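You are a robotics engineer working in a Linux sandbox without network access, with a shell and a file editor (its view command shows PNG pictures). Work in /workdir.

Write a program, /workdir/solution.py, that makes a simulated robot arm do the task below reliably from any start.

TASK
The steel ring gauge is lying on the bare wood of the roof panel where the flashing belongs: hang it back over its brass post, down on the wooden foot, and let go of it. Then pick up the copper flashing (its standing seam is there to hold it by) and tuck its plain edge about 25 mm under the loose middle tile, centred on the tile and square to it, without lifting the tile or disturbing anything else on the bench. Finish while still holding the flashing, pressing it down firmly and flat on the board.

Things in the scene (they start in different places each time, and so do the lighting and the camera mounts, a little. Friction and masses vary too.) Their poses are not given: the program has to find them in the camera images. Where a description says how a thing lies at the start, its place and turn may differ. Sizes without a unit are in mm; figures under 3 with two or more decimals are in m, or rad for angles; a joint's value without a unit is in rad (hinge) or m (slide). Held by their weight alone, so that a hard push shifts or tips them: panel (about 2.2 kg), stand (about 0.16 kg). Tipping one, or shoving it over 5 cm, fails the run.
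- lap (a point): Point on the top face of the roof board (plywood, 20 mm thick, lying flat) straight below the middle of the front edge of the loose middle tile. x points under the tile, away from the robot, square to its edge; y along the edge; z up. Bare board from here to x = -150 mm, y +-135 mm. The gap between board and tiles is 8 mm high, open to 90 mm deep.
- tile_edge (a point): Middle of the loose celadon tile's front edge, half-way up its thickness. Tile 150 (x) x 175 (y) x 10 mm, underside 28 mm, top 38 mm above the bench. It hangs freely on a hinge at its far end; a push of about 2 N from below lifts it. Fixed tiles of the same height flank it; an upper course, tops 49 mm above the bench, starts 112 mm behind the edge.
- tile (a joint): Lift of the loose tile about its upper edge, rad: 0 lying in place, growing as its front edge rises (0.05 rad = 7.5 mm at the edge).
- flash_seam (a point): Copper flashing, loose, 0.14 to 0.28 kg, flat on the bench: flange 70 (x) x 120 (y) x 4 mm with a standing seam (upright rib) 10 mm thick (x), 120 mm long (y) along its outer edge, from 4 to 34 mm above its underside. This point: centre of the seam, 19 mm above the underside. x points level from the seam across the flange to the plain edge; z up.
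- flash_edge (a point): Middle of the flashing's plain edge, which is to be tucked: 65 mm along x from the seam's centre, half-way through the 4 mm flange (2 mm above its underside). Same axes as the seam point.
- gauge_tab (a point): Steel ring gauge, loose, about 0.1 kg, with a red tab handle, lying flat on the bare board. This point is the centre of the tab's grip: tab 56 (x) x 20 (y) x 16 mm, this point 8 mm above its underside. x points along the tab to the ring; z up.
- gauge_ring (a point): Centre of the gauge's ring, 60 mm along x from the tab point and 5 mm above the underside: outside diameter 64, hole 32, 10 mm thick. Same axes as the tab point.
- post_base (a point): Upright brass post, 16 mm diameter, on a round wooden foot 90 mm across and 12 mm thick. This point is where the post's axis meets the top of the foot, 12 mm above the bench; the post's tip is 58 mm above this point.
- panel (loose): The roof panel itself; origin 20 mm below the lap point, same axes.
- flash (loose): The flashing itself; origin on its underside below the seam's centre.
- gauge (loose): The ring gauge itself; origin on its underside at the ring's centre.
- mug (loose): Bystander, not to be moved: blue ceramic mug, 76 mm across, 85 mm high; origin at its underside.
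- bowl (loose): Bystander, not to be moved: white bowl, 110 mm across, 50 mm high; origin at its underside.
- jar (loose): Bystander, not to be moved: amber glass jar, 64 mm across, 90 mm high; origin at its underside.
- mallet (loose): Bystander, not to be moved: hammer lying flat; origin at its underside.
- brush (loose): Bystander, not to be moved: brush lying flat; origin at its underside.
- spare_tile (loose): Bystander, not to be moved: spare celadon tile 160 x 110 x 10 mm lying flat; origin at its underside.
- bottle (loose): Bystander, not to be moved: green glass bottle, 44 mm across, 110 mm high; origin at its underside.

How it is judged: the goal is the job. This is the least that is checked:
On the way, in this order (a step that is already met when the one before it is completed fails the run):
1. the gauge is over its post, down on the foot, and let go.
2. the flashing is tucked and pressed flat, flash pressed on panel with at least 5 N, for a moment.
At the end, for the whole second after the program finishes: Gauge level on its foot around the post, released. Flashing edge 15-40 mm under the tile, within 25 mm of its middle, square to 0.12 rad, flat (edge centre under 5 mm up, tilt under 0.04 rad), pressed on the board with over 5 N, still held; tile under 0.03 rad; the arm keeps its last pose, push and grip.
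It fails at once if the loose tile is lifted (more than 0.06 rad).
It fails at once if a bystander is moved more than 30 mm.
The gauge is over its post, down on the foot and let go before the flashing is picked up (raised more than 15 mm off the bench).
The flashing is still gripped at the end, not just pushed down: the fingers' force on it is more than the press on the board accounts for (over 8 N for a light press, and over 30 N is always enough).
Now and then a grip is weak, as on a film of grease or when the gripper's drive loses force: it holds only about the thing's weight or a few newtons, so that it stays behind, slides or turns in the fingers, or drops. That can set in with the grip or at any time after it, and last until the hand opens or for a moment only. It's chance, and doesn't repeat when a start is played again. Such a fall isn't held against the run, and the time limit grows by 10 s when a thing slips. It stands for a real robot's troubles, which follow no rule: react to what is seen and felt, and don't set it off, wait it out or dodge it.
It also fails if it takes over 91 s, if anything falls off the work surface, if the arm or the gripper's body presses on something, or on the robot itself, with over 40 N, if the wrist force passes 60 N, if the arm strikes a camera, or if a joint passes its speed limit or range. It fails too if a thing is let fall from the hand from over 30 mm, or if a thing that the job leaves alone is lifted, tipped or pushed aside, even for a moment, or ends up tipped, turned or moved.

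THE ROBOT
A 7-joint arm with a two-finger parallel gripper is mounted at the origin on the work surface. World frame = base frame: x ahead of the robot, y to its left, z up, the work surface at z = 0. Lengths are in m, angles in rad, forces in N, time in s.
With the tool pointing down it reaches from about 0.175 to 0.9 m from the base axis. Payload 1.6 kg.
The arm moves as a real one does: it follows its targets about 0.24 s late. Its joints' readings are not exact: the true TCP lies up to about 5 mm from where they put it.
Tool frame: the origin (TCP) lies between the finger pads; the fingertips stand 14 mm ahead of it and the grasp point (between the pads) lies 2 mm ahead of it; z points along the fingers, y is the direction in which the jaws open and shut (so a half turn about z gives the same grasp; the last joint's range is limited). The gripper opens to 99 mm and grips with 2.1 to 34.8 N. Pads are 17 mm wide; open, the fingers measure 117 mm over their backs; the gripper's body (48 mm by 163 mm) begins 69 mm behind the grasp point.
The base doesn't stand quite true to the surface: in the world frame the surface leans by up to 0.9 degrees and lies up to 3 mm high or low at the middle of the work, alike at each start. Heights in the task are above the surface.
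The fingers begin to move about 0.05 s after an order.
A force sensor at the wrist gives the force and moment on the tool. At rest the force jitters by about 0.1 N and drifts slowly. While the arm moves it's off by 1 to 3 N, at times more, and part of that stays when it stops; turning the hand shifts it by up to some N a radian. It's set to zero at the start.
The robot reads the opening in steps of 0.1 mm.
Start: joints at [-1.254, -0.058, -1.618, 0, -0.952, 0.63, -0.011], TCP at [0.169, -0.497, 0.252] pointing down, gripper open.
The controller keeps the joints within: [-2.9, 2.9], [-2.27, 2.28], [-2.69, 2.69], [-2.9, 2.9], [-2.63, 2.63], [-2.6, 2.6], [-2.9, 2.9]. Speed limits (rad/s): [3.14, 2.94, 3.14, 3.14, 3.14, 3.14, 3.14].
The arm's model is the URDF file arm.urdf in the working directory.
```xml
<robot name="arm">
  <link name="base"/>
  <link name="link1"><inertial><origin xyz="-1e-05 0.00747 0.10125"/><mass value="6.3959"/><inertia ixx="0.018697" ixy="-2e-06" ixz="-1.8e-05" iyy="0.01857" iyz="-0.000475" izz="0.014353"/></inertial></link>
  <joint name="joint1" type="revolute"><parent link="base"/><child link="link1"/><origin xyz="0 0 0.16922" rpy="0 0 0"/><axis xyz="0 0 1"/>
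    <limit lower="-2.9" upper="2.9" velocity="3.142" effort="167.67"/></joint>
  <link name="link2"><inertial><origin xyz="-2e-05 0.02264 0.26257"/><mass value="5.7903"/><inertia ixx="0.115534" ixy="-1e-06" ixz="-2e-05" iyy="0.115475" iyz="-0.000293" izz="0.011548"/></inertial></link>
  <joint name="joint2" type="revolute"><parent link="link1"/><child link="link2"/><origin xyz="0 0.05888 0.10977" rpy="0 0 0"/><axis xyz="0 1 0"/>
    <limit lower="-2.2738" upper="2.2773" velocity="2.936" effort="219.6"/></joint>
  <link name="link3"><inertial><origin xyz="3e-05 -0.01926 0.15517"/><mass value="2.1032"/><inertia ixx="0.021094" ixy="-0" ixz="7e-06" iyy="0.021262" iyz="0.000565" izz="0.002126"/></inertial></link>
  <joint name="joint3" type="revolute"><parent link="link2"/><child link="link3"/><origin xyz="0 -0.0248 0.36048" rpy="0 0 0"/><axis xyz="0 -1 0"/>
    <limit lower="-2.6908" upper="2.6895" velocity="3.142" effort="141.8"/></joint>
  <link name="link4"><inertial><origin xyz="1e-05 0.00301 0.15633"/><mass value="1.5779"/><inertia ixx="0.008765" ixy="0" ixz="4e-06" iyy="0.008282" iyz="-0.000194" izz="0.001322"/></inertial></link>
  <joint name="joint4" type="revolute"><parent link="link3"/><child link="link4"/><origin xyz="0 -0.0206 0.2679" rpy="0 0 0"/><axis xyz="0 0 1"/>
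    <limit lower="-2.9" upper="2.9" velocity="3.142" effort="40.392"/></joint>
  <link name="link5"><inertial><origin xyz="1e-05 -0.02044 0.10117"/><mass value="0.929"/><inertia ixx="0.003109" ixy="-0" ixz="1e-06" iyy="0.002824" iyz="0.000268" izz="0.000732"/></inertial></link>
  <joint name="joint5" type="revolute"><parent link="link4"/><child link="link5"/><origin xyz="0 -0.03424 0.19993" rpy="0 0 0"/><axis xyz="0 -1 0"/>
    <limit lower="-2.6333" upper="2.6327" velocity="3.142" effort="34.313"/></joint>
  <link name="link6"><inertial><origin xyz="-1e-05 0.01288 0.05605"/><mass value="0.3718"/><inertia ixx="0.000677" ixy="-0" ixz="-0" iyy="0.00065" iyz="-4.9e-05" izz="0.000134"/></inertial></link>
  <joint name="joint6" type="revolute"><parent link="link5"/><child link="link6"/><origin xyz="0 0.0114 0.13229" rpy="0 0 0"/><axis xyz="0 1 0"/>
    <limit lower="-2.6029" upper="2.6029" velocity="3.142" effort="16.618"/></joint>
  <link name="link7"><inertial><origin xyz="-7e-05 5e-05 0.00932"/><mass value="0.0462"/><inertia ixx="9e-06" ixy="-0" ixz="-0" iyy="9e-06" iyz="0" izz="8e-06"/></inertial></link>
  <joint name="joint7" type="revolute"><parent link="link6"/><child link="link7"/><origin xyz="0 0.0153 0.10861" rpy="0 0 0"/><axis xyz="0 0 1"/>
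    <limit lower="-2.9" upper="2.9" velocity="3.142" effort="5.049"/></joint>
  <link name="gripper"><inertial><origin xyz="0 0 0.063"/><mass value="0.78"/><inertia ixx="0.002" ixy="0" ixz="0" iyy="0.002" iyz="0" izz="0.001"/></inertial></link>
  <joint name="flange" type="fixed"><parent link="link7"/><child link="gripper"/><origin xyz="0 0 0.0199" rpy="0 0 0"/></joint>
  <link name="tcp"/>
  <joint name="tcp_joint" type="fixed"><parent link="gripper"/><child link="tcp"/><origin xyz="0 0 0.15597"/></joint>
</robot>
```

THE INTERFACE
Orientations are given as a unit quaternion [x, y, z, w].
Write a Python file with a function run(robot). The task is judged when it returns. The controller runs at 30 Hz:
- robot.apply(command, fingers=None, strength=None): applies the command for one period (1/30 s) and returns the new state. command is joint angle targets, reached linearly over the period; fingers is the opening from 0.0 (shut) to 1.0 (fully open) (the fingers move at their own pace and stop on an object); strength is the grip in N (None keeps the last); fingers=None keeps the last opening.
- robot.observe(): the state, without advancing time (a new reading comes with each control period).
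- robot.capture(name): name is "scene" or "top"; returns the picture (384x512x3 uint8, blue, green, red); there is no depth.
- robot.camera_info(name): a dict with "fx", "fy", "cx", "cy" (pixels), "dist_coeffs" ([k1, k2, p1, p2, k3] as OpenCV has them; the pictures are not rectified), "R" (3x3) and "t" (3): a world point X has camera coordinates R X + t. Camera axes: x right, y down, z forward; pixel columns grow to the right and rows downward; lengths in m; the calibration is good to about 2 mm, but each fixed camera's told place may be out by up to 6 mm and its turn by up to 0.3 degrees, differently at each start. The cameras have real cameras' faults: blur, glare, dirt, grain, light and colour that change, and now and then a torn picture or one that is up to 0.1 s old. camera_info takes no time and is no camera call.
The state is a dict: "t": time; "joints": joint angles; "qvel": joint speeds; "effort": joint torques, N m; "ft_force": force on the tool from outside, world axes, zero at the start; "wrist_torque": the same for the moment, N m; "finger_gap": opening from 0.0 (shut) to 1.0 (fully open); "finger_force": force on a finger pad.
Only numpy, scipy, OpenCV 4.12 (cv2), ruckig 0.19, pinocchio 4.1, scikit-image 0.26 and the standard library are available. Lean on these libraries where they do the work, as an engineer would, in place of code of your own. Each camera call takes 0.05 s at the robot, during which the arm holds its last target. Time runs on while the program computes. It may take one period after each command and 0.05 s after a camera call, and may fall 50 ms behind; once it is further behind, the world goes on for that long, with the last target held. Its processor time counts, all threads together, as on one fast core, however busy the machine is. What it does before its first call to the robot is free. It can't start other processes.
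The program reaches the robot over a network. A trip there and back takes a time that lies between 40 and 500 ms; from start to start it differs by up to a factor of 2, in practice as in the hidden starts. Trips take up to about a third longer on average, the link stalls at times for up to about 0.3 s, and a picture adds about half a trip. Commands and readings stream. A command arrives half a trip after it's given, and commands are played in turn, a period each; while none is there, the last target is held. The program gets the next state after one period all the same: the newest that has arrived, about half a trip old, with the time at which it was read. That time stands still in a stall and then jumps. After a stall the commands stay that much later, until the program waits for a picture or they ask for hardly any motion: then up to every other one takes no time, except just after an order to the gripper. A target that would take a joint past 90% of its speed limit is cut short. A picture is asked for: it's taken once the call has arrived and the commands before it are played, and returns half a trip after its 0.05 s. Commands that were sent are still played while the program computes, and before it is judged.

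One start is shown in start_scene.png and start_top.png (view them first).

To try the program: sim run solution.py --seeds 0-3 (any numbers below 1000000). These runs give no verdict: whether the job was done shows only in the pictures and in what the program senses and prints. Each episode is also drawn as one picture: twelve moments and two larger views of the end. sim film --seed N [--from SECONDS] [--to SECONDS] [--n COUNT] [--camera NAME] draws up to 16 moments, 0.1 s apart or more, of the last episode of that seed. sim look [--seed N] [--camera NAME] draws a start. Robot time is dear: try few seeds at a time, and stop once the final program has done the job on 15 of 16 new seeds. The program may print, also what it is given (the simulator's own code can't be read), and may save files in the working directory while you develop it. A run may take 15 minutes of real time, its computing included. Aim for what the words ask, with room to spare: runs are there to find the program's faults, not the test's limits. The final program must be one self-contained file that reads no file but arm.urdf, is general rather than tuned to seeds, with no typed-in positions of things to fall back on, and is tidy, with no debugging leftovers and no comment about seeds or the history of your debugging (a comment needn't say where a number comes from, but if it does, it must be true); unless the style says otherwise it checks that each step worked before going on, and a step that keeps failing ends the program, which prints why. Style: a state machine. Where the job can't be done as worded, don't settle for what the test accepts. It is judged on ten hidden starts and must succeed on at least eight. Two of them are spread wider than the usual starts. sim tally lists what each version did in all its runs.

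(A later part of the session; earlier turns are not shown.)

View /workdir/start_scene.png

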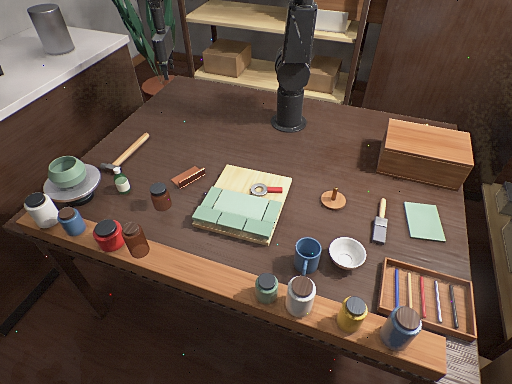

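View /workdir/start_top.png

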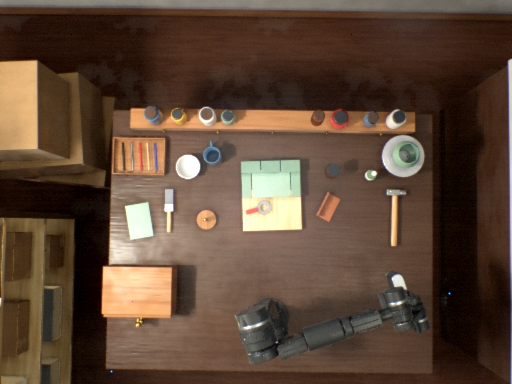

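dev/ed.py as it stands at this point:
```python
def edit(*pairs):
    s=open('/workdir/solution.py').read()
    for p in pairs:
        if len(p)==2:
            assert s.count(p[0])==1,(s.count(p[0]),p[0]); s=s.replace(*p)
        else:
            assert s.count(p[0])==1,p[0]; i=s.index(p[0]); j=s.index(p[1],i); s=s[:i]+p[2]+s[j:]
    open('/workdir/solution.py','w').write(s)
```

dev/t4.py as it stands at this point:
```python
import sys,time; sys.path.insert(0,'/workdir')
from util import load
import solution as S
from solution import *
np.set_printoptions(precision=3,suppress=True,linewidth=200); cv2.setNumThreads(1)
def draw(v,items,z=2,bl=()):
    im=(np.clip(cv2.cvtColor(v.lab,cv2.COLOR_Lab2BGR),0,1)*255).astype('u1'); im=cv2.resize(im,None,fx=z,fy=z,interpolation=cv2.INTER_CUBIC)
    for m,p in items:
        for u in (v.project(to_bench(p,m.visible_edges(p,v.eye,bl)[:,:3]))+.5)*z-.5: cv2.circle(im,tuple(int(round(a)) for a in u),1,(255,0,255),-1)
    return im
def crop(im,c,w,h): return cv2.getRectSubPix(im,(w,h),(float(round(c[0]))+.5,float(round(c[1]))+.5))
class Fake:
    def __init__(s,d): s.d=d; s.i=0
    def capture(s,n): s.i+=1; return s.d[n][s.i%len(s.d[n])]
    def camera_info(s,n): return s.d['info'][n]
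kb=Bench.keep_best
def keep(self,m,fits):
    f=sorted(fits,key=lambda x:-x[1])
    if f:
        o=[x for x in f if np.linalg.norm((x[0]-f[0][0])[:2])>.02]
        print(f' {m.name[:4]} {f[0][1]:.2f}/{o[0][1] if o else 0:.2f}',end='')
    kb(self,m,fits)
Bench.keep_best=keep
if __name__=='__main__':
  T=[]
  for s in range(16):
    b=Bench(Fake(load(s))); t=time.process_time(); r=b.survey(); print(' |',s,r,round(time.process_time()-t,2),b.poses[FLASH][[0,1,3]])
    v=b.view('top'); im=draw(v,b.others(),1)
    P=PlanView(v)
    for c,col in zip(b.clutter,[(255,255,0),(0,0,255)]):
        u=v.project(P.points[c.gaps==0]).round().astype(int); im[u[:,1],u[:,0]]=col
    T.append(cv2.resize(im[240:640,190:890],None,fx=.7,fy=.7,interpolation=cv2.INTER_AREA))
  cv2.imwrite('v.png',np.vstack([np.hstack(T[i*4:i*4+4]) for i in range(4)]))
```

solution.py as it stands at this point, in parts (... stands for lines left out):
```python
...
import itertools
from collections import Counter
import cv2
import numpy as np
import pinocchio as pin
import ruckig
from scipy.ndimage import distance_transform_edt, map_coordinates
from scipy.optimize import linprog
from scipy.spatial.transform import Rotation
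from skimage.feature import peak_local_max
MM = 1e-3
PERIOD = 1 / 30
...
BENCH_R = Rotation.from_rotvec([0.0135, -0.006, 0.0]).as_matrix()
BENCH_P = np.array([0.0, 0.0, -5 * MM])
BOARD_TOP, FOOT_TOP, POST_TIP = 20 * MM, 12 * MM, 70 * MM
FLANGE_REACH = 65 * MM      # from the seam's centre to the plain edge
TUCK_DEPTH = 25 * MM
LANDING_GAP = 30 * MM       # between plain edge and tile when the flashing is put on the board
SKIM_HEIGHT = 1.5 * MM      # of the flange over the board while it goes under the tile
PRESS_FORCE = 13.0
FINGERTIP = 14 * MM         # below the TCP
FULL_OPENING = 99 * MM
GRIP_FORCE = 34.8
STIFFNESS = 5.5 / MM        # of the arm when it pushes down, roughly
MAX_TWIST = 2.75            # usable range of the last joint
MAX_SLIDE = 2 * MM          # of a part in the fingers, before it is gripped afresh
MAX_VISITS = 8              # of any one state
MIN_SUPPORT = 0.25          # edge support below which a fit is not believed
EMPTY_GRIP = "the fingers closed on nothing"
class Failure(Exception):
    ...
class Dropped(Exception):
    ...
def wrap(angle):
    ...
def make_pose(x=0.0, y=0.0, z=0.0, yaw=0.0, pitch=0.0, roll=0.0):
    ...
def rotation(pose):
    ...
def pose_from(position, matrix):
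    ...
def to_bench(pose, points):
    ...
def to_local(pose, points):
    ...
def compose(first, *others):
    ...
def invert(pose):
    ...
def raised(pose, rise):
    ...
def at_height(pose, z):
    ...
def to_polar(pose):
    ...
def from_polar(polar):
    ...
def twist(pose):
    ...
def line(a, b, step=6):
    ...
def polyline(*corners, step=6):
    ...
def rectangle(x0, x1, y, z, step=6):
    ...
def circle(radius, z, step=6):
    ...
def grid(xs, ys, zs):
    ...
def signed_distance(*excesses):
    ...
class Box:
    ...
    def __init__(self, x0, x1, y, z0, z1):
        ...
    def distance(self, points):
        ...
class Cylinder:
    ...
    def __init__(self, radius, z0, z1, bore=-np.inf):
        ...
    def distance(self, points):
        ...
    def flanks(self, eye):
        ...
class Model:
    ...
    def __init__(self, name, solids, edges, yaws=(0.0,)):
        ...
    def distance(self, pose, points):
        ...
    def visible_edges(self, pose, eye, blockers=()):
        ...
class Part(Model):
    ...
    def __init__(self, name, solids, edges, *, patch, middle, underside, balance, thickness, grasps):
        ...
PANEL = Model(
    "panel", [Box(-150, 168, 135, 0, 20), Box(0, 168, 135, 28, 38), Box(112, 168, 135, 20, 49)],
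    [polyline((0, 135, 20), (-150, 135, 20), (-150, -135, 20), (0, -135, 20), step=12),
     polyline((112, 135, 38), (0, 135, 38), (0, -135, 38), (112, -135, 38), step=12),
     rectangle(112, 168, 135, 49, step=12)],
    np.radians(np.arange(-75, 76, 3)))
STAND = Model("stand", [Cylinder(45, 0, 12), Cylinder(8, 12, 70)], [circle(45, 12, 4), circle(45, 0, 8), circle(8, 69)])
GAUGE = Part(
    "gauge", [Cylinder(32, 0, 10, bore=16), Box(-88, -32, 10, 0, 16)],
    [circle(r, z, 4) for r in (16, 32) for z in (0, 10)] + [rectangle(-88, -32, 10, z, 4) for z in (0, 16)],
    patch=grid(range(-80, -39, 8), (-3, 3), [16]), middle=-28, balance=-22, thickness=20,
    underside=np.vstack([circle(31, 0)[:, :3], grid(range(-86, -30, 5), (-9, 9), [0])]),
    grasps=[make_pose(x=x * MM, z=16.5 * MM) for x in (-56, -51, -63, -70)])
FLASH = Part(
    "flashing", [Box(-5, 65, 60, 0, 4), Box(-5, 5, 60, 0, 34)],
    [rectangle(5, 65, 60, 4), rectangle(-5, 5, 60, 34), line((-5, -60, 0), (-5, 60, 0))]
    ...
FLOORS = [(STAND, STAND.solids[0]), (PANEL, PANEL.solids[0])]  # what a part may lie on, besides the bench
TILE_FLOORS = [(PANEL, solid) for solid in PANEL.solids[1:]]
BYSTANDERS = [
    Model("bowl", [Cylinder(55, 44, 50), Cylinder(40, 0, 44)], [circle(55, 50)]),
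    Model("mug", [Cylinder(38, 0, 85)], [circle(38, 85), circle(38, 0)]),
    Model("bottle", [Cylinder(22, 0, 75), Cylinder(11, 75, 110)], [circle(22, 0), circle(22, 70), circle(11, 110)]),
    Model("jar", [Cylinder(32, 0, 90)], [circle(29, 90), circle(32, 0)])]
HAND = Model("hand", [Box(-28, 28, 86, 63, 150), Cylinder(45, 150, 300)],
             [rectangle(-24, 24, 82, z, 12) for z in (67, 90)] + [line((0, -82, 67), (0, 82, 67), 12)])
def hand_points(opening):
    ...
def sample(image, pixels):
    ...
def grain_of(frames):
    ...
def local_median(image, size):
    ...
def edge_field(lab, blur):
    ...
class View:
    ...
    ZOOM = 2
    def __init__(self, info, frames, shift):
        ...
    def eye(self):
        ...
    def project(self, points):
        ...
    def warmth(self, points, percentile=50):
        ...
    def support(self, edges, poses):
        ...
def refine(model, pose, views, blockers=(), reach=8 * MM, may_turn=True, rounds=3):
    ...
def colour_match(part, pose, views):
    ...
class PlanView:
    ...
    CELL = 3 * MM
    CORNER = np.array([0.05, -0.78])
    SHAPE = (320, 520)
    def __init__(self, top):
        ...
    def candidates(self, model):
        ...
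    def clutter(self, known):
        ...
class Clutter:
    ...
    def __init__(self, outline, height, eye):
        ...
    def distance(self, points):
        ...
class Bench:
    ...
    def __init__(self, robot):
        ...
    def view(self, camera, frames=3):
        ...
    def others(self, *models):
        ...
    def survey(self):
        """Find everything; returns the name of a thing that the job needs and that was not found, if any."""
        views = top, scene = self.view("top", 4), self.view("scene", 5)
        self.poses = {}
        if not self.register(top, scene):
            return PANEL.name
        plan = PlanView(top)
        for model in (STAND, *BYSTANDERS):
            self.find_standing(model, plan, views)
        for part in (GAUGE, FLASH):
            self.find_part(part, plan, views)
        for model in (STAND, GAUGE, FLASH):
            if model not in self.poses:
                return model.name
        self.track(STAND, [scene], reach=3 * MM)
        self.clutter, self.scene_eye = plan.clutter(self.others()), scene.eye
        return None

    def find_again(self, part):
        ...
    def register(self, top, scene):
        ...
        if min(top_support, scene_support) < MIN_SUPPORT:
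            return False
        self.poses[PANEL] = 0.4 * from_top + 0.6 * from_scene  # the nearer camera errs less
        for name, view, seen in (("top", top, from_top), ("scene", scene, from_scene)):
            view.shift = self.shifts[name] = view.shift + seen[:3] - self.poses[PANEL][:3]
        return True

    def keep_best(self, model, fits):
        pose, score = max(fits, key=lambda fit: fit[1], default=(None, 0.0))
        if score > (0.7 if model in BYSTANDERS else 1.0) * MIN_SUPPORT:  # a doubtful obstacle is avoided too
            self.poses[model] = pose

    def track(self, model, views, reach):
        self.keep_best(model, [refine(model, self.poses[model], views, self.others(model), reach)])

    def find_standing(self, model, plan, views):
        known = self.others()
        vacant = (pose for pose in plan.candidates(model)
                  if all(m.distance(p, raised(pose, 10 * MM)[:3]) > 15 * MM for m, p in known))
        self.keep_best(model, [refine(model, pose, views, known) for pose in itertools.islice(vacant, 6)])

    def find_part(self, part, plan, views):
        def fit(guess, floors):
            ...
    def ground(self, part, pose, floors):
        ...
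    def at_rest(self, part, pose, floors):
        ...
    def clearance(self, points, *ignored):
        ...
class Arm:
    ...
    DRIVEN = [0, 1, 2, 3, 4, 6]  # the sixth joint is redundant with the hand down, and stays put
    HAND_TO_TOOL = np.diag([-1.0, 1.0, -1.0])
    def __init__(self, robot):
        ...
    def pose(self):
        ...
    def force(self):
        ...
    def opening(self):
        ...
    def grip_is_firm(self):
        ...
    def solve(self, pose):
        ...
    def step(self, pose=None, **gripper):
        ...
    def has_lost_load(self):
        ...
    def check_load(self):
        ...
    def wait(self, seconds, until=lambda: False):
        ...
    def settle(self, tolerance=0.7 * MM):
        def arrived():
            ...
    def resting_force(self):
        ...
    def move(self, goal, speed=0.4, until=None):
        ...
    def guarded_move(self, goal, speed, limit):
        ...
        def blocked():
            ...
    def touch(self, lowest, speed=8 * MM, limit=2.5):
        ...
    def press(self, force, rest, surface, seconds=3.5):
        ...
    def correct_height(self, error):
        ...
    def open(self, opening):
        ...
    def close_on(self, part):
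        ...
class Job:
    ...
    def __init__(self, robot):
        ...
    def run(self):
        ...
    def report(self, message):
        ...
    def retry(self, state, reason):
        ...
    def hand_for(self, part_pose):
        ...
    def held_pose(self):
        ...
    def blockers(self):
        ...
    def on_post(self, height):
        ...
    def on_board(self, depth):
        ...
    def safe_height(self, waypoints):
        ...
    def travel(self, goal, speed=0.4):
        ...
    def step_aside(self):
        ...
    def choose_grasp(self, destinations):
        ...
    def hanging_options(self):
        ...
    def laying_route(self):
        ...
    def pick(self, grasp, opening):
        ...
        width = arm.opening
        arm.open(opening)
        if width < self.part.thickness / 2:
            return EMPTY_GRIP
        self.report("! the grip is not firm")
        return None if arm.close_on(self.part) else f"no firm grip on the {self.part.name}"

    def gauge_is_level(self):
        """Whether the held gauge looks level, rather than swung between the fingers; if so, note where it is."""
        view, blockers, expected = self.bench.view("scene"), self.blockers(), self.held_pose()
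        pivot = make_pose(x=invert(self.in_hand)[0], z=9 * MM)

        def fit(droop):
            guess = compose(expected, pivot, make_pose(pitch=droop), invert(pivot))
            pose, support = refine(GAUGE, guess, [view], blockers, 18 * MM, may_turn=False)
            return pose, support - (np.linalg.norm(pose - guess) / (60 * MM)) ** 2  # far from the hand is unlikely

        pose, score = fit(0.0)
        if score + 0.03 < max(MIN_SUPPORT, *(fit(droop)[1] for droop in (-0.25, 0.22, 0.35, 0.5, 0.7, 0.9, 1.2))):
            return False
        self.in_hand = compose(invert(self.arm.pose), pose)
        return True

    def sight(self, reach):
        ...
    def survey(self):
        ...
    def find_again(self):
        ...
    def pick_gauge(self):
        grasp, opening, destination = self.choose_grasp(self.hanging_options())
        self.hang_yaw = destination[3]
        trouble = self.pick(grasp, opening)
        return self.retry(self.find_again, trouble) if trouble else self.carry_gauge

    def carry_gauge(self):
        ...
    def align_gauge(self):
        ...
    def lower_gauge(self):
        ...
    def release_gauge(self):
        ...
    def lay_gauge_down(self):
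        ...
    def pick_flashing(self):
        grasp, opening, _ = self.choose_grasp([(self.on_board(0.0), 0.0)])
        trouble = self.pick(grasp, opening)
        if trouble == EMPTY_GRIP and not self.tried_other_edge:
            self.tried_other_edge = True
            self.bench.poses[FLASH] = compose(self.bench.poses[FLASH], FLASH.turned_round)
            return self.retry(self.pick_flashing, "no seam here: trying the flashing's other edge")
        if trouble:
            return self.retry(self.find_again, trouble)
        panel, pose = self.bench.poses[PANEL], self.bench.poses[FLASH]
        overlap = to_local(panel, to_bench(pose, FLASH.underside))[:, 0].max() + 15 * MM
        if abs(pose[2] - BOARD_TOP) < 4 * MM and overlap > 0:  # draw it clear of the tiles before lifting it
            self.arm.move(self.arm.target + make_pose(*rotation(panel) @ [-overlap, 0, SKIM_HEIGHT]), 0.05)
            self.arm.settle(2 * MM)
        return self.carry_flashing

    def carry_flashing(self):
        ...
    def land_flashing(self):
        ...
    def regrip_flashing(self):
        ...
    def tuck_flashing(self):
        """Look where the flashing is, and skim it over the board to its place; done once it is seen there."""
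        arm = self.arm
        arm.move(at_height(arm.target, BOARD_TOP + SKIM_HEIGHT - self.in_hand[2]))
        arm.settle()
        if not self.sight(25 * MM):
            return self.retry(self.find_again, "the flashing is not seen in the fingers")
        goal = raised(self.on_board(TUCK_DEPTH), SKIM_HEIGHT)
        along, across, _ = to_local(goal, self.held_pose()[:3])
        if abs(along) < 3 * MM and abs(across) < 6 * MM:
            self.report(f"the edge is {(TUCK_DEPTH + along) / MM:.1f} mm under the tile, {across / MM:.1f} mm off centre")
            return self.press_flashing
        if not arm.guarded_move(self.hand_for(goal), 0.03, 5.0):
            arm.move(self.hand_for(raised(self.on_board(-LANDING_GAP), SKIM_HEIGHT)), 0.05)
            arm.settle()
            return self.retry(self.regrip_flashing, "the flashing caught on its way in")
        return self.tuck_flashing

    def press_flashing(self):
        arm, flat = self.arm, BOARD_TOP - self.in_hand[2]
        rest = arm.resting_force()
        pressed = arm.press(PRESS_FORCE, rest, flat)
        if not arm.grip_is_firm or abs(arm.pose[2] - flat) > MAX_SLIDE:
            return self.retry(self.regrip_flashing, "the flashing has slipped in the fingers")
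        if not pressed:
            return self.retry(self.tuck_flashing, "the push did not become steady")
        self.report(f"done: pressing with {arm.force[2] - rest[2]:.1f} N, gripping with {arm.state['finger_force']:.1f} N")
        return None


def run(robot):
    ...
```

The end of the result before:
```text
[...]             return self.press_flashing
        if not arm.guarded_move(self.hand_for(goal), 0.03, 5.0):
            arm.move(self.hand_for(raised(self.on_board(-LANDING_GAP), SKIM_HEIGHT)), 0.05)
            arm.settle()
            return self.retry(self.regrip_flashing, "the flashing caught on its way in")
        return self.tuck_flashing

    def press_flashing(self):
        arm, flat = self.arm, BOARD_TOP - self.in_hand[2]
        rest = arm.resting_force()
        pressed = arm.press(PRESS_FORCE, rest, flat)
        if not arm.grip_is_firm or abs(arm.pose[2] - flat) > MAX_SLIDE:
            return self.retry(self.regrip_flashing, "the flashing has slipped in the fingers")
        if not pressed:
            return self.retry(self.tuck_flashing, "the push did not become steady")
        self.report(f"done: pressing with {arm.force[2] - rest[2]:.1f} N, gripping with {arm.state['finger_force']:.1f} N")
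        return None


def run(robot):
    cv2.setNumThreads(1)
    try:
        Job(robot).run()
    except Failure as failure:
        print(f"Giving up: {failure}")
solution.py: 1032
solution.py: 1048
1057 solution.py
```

```bash
cd /workdir/dev; python3 - <<'E'
from ed import edit
edit(('''            self.report(f"the edge is {(TUCK_DEPTH + along) / MM:.1f} mm under the tile, {across / MM:.1f} mm off centre")''','''            self.report(f"tucked {(TUCK_DEPTH + along) / MM:.1f} mm deep, {across / MM:.1f} mm off centre")'''),
('''f"done: pressing with {arm.force[2] - rest[2]:.1f} N, gripping with {arm.state['finger_force']:.1f} N"''','''f"done: push {arm.force[2] - rest[2]:.1f} N, grip {arm.state['finger_force']:.1f} N"'''))
E
cat > t8.py <<'E'
from t4 import *
import io,contextlib,multiprocessing as mp
Fake.observe=lambda s:dict(t=0,joints=np.array([-1.254,-.058,-1.618,0,-.952,.63,-.011]),finger_gap=.5)
def one(s):
    with contextlib.redirect_stdout(io.StringIO()): j=Job(Fake(load(s))); j.bench.survey()
    b=j.bench; P=b.poses
    def room(pose,g,o,*ig):
        p=hand_points(o); p[:,2]=np.maximum(p[:,2],0); return b.clearance(to_bench(compose(pose,g),p),*ig)
    g,o,d=j.choose_grasp(j.hanging_options())
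    r=[-to_local(P[PANEL],to_bench(P[GAUGE],GAUGE.edges[:,:3]))[:,0].max(),o,room(P[GAUGE],g,o,GAUGE),room(d,g,.04,GAUGE,STAND)]
    j.part=FLASH; g,o,d=j.choose_grasp([(j.on_board(0),0)])
    r+=[b.clearance(to_bench(P[FLASH],FLASH.edges[:,:3]),FLASH),o,room(P[FLASH],g,o,FLASH),-abs(g[1])]
    return np.array(r)*1e3
R=np.array(mp.Pool(4).map(one,range(100,200)))
for i,n in enumerate('gauge-tile open room hangroom flashgap open room offs'.split()):
    k=np.argsort(R[:,i])[:12]; print(n,[(int(a)+100,round(R[a,i])) for a in k])
E
OMP_NUM_THREADS=1 python3 t8.py
```

```text
Error:   File arm.urdf does not exist
         at line 58 in /project/urdfdom/urdf_parser/src/model.cpp
Error:   File arm.urdf does not exist
         at line 58 in /project/urdfdom/urdf_parser/src/model.cpp
Error:   File arm.urdf does not exist
         at line 58 in /project/urdfdom/urdf_parser/src/model.cpp
Error:   File arm.urdf does not exist
         at line 58 in /project/urdfdom/urdf_parser/src/model.cpp
Error:   File arm.urdf does not exist
         at line 58 in /project/urdfdom/urdf_parser/src/model.cpp
Error:   File arm.urdf does not exist
         at line 58 in /project/urdfdom/urdf_parser/src/model.cpp
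Error:   File arm.urdf does not exist
         at line 58 in /project/urdfdom/urdf_parser/src/model.cpp
Error:   File arm.urdf does not exist
         at line 58 in /project/urdfdom/urdf_parser/src/model.cpp
Error:   File arm.urdf does not exist
         at line 58 in /project/urdfdom/urdf_parser/src/model.cpp
Error:   Error:   File arm.urdf does not existFile arm.urdf does not exist

         at line          at line 58 in /project/urdfdom/urdf_parser/src/model.cpp
58 in /project/urdfdom/urdf_parser/src/model.cpp
Error:   File arm.urdf does not exist
         at line 58 in /project/urdfdom/urdf_parser/src/model.cpp
Error:   File arm.urdf does not exist
         at line 58 in /project/urdfdom/urdf_parser/src/model.cpp
Error:   File arm.urdf does not exist
         at line 58 in /project/urdfdom/urdf_parser/src/model.cpp
Error:   File arm.urdf does not exist
         at line 58 in /project/urdfdom/urdf_parser/src/model.cpp
multiprocessing.pool.RemoteTraceback: 
"""
Traceback (most recent call last):
  File "/workdir/dev/t8.py", line 5, in one
    with contextlib.redirect_stdout(io.StringIO()): j=Job(Fake(load(s))); j.bench.survey()
                                                      ~~~^^^^^^^^^^^^^^^
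  File "/workdir/solution.py", line 696, in __init__
    self.arm, self.bench = Arm(robot), Bench(robot)
                           ~~~^^^^^^^
  File "/workdir/solution.py", line 531, in __init__
    self.model = pin.buildModelFromUrdf("arm.urdf")
                 ~~~~~~~~~~~~~~~~~~~~~~^^^^^^^^^^^^
ValueError: The file arm.urdf does not contain a valid URDF model.
"""

The above exception was the direct cause of the following exception:

Traceback (most recent call last):
  File "/workdir/dev/t8.py", line 14, in <module>
    R=np.array(mp.Pool(4).map(one,range(100,200)))
               ~~~~~~~~~~~~~~^^^^^^^^^^^^^^^^^^^^
ValueError: The file arm.urdf does not contain a valid URDF model.
```

```bash
cd /workdir; OMP_NUM_THREADS=1 python3 dev/t8.py 2>&1 | tail -12
```

```text
gauge-tile [(120, 8), (121, 9), (177, 9), (108, 9), (197, 10), (196, 10), (105, 10), (104, 11), (175, 12), (179, 12), (113, 13), (101, 14)]
open [(111, 52), (153, 52), (139, 52), (155, 52), (149, 52), (132, 52), (176, 52), (170, 52), (181, 52), (188, 52), (195, 52), (109, 60)]
room [(176, 13), (188, 13), (170, 14), (195, 14), (153, 15), (105, 16), (112, 16), (110, 16), (147, 16), (177, 16), (180, 16), (172, 16)]
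hangroom [(162, 25), (193, 28), (166, 30), (199, 35), (155, 36), (181, 37), (121, 37), (157, 38), (143, 38), (108, 39), (187, 39), (151, 40)]
flashgap [(194, -14), (112, 0), (113, 20), (165, 20), (197, 21), (175, 21), (163, 22), (139, 23), (119, 24), (140, 25), (189, 27), (141, 27)]
open [(100, 50), (101, 50), (102, 50), (103, 50), (104, 50), (105, 50), (106, 50), (107, 50), (108, 50), (109, 50), (110, 50), (111, 50)]
room [(112, 0), (128, 1), (194, 5), (189, 5), (138, 16), (188, 19), (157, 19), (186, 20), (182, 20), (103, 21), (125, 24), (113, 26)]
offs [(157, -36), (194, -36), (182, -24), (188, -24), (186, -12), (100, 0), (102, 0), (101, 0), (108, 0), (109, 0), (110, 0), (111, 0)]
```

```bash
cd /workdir/dev; python3 - <<'E'
from ed import edit
edit(
('    def keep_best','    def track','''    def keep_best(self, model, fits, least=MIN_SUPPORT):
        pose, score = max(fits, key=lambda fit: fit[1], default=(None, 0.0))
        if score > least:
            self.poses[model] = pose

'''),
('def find_standing(self, model, plan, views):','def find_standing(self, model, plan, views, least=MIN_SUPPORT):'),
('itertools.islice(vacant, 6)])','itertools.islice(vacant, 6)], least)'),
('''                return model.name
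''','''                return model.name
        for model in BYSTANDERS:
            if model not in self.poses:  # a doubtful obstacle is avoided too
                self.find_standing(model, plan, views, 0.7 * MIN_SUPPORT)
'''),
('        panel, pose = self.bench.poses[PANEL], self.bench.poses[FLASH]','        return self.carry_flashing','''        self.draw_clear_of_tiles()
'''),
('''        return self.retry(self.find_again, trouble) if trouble else self.carry_gauge
''','''        if trouble:
            return self.retry(self.find_again, trouble)
        self.draw_clear_of_tiles()
        return self.carry_gauge
'''),
('    def gauge_is_level','    def gauge_is_level','''    def draw_clear_of_tiles(self):
        """Pull a part just gripped on the board away from the tiles, so that lifting it cannot lift one."""
        panel, pose = self.bench.poses[PANEL], self.bench.poses[self.part]
        overlap = to_local(panel, to_bench(pose, self.part.underside))[:, 0].max() + 18 * MM
        if abs(pose[2] - BOARD_TOP) < 4 * MM and overlap > 0:
            self.arm.move(self.arm.target + make_pose(*rotation(panel) @ [-overlap, 0, SKIM_HEIGHT]), 0.05)
            self.arm.settle(2 * MM)

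'''))
E
sed -i 's/def keep(self,m,fits)/def keep(self,m,fits,*a)/; s/kb(self,m,fits)/kb(self,m,fits,*a)/' t4.py
cat > fin.sh <<'E'
cd /workdir; sim run solution.py --seeds $1 | tee -a dev/final.log | grep -vE 'printed:| s  [a-z_]+$' | sed 's/(forces smoothed.*limit)//'
E
sh fin.sh 200-205
```

```text
seed 200: ran (49.47 s, 2.52 s of it while the program computed)
  peaks : {'wrist_N': 16.19, 'joint_speed': 0.57}
     26.7 s  the gauge lies on the foot, 1.1 mm off the post's axis
     44.9 s  tucked 23.2 mm deep, -0.2 mm off centre
     48.0 s  done: push 13.3 N, grip 34.7 N
seed 201: ran (49.43 s, 2.58 s of it while the program computed)
  peaks : {'wrist_N': 17.23, 'joint_speed': 0.52}
     26.6 s  the gauge lies on the foot, 1.6 mm off the post's axis
     45.0 s  tucked 22.6 mm deep, 0.1 mm off centre
     48.0 s  done: push 13.2 N, grip 34.8 N
seed 202: ran (56.7 s, 2.69 s of it while the program computed)
  peaks : {'wrist_N': 20.77, 'joint_speed': 0.57}
     31.6 s  the gauge lies on the foot, 0.0 mm off the post's axis
     38.2 s  ! the grip is not firm
     52.6 s  tucked 22.7 mm deep, -0.4 mm off centre
     55.2 s  done: push 12.9 N, grip 34.8 N
seed 203: ran (45.7 s, 2.53 s of it while the program computed)
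  peaks : {'wrist_N': 19.38, 'joint_speed': 0.57}
     24.8 s  the gauge lies on the foot, 1.6 mm off the post's axis
     41.6 s  tucked 23.4 mm deep, -0.1 mm off centre
     44.3 s  done: push 13.3 N, grip 34.7 N
seed 204: ran (44.32 s, 2.73 s of it while the program computed)
  peaks : {'wrist_N': 14.51, 'joint_speed': 0.57}
     24.2 s  the gauge lies on the foot, 1.9 mm off the post's axis
     41.5 s  tucked 22.3 mm deep, 2.2 mm off centre
     42.9 s  done: push 13.8 N, grip 34.8 N
seed 205: ran (46.76 s, 2.45 s of it while the program computed)
  peaks : {'wrist_N': 16.34, 'joint_speed': 0.43}
     25.3 s  the gauge lies on the foot, 2.4 mm off the post's axis
     42.6 s  tucked 22.7 mm deep, -1.0 mm off centre
     45.4 s  done: push 13.3 N, grip 34.6 N
seed 200 drawn, picture: /workdir/pics/film_42_200.png
seed 201 drawn, picture: /workdir/pics/film_42_201.png
seed 202 drawn, picture: /workdir/pics/film_42_202.png
seed 203 drawn, picture: /workdir/pics/film_42_203.png
seed 204 drawn, picture: /workdir/pics/film_42_204.png
seed 205 drawn, picture: /workdir/pics/film_42_205.png
6 run
```

```bash
cd /workdir; sh dev/fin.sh 206-210; sh dev/fin.sh 211-215; sim tally | tail -20
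```

```text
seed 206: ran (50.48 s, 2.65 s of it while the program computed)
  peaks : {'wrist_N': 17.13, 'joint_speed': 0.57}
     27.9 s  the gauge lies on the foot, 1.0 mm off the post's axis
     46.4 s  tucked 23.1 mm deep, -0.1 mm off centre
     49.1 s  done: push 13.4 N, grip 34.8 N
seed 207: ran (49.88 s, 2.67 s of it while the program computed)
  peaks : {'wrist_N': 18.58, 'joint_speed': 0.57}
     27.3 s  the gauge lies on the foot, 1.5 mm off the post's axis
     45.6 s  tucked 23.0 mm deep, 2.0 mm off centre
     48.4 s  done: push 12.7 N, grip 34.7 N
seed 208: ran (44.03 s, 2.57 s of it while the program computed)
  peaks : {'wrist_N': 18.13, 'joint_speed': 0.57}
     23.4 s  the gauge lies on the foot, 1.2 mm off the post's axis
     40.0 s  tucked 23.1 mm deep, -0.5 mm off centre
     42.6 s  done: push 13.4 N, grip 34.8 N
seed 209: stopped at 91.01 s: out of time (91.01 s, 5.44 s of it while the program computed)
  peaks : {'wrist_N': 45.41, 'joint_speed': 0.57}
     25.8 s  the gauge lies on the foot, 0.4 mm off the post's axis
     44.8 s  ! the flashing is not seen in the fingers
     55.8 s  ! the fingers met something above the flashing
     66.1 s  ! the fingers met something above the flashing
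     76.5 s  ! the fingers met something above the flashing
     87.0 s  ! the fingers met something above the flashing
seed 210: ran (46.93 s, 2.55 s of it while the program computed)
  peaks : {'wrist_N': 17.31, 'joint_speed': 0.57}
     25.1 s  the gauge lies on the foot, 0.4 mm off the post's axis
     42.5 s  tucked 22.7 mm deep, -0.2 mm off centre
     45.5 s  done: push 13.2 N, grip 34.8 N
seed 206 drawn, picture: /workdir/pics/film_47_206.png
seed 207 drawn, picture: /workdir/pics/film_47_207.png
seed 208 drawn, picture: /workdir/pics/film_47_208.png
seed 209 drawn, picture: /workdir/pics/film_47_209.png
seed 210 drawn, picture: /workdir/pics/film_47_210.png
5 run
seed 211: ran (49.59 s, 2.53 s of it while the program computed)
  peaks : {'wrist_N': 20.68, 'joint_speed': 0.45}
     25.4 s  the gauge lies on the foot, 3.1 mm off the post's axis
     32.0 s  ! the grip is not firm
     38.5 s  ! the flashing has slipped in the fingers
     45.3 s  tucked 22.7 mm deep, -0.2 mm off centre
     48.1 s  done: push 13.5 N, grip 34.8 N
seed 212: ran (48.57 s, 2.67 s of it while the program computed)
  peaks : {'wrist_N': 19.45, 'joint_speed': 0.32}
     27.0 s  the gauge lies on the foot, 0.6 mm off the post's axis
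     44.3 s  tucked 23.7 mm deep, 0.2 mm off centre
     47.1 s  done: push 13.3 N, grip 34.5 N
seed 213: ran (59.33 s, 3.34 s of it while the program computed)
  peaks : {'wrist_N': 18.12, 'joint_speed': 0.57}
     24.5 s  the gauge lies on the foot, 1.6 mm off the post's axis
     31.4 s  ! the flashing has left the fingers
     55.3 s  tucked 23.5 mm deep, 0.8 mm off centre
     57.9 s  done: push 13.1 N, grip 34.8 N
seed 214: ran (48.36 s, 2.7 s of it while the program computed)
  peaks : {'wrist_N': 19.72, 'joint_speed': 0.57}
     25.1 s  the gauge lies on the foot, 1.0 mm off the post's axis
     44.1 s  tucked 25.6 mm deep, -0.2 mm off centre
     46.9 s  done: push 13.1 N, grip 34.7 N
seed 215: ran (49.28 s, 2.53 s of it while the program computed)
  peaks : {'wrist_N': 20.63, 'joint_speed': 0.38}
     24.0 s  the gauge lies on the foot, 0.7 mm off the post's axis
     40.1 s  tucked 23.2 mm deep, 0.4 mm off centre
     42.6 s  ! the flashing has slipped in the fingers
     45.1 s  tucked 24.4 mm deep, 0.6 mm off centre
     47.9 s  done: push 13.7 N, grip 34.8 N
seed 211 drawn, picture: /workdir/pics/film_52_211.png
seed 212 drawn, picture: /workdir/pics/film_52_212.png
seed 213 drawn, picture: /workdir/pics/film_52_213.png
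seed 214 drawn, picture: /workdir/pics/film_52_214.png
seed 215 drawn, picture: /workdir/pics/film_52_215.png
5 run
version 1, dev/cap.py: 2 runs, on seeds 0-1; peak wrist force 0 N, highest fall 0 mm, largest shift of a thing to be left alone 0 mm
version 2, dev/cap.py: 14 runs, on seeds 2-15; peak wrist force 0 N, highest fall 0 mm, largest shift of a thing to be left alone 0 mm
version 3, dev/probe.py: 1 runs, on seeds 3; peak wrist force 24 N, highest fall 0 mm, largest shift of a thing to be left alone 0 mm
version 4, dev/dbg.py: 2 runs, on seeds 3-4; peak wrist force 18 N, highest fall 0 mm, largest shift of a thing to be left alone 0 mm
version 5, dev/dbg.py: 6 runs, on seeds 5-10; peak wrist force 27 N, highest fall 0 mm, largest shift of a thing to be left alone 0 mm
version 6, dev/dbg.py: 3 runs, on seeds 0-2; peak wrist force 18 N, highest fall 55 mm, largest shift of a thing to be left alone 0 mm
version 7, dev/dbg.py: 5 runs, on seeds 11-15; peak wrist force 20 N, highest fall 38 mm, largest shift of a thing to be left alone 0 mm
version 8, dev/dbg.py: 3 runs, on seeds 0-2; peak wrist force 19 N, highest fall 39 mm, largest shift of a thing to be left alone 0 mm
version 9, solution.py as it stands: 16 runs, on seeds 200-215; peak wrist force 45 N, highest fall 0 mm, largest shift of a thing to be left alone 0 mm
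```

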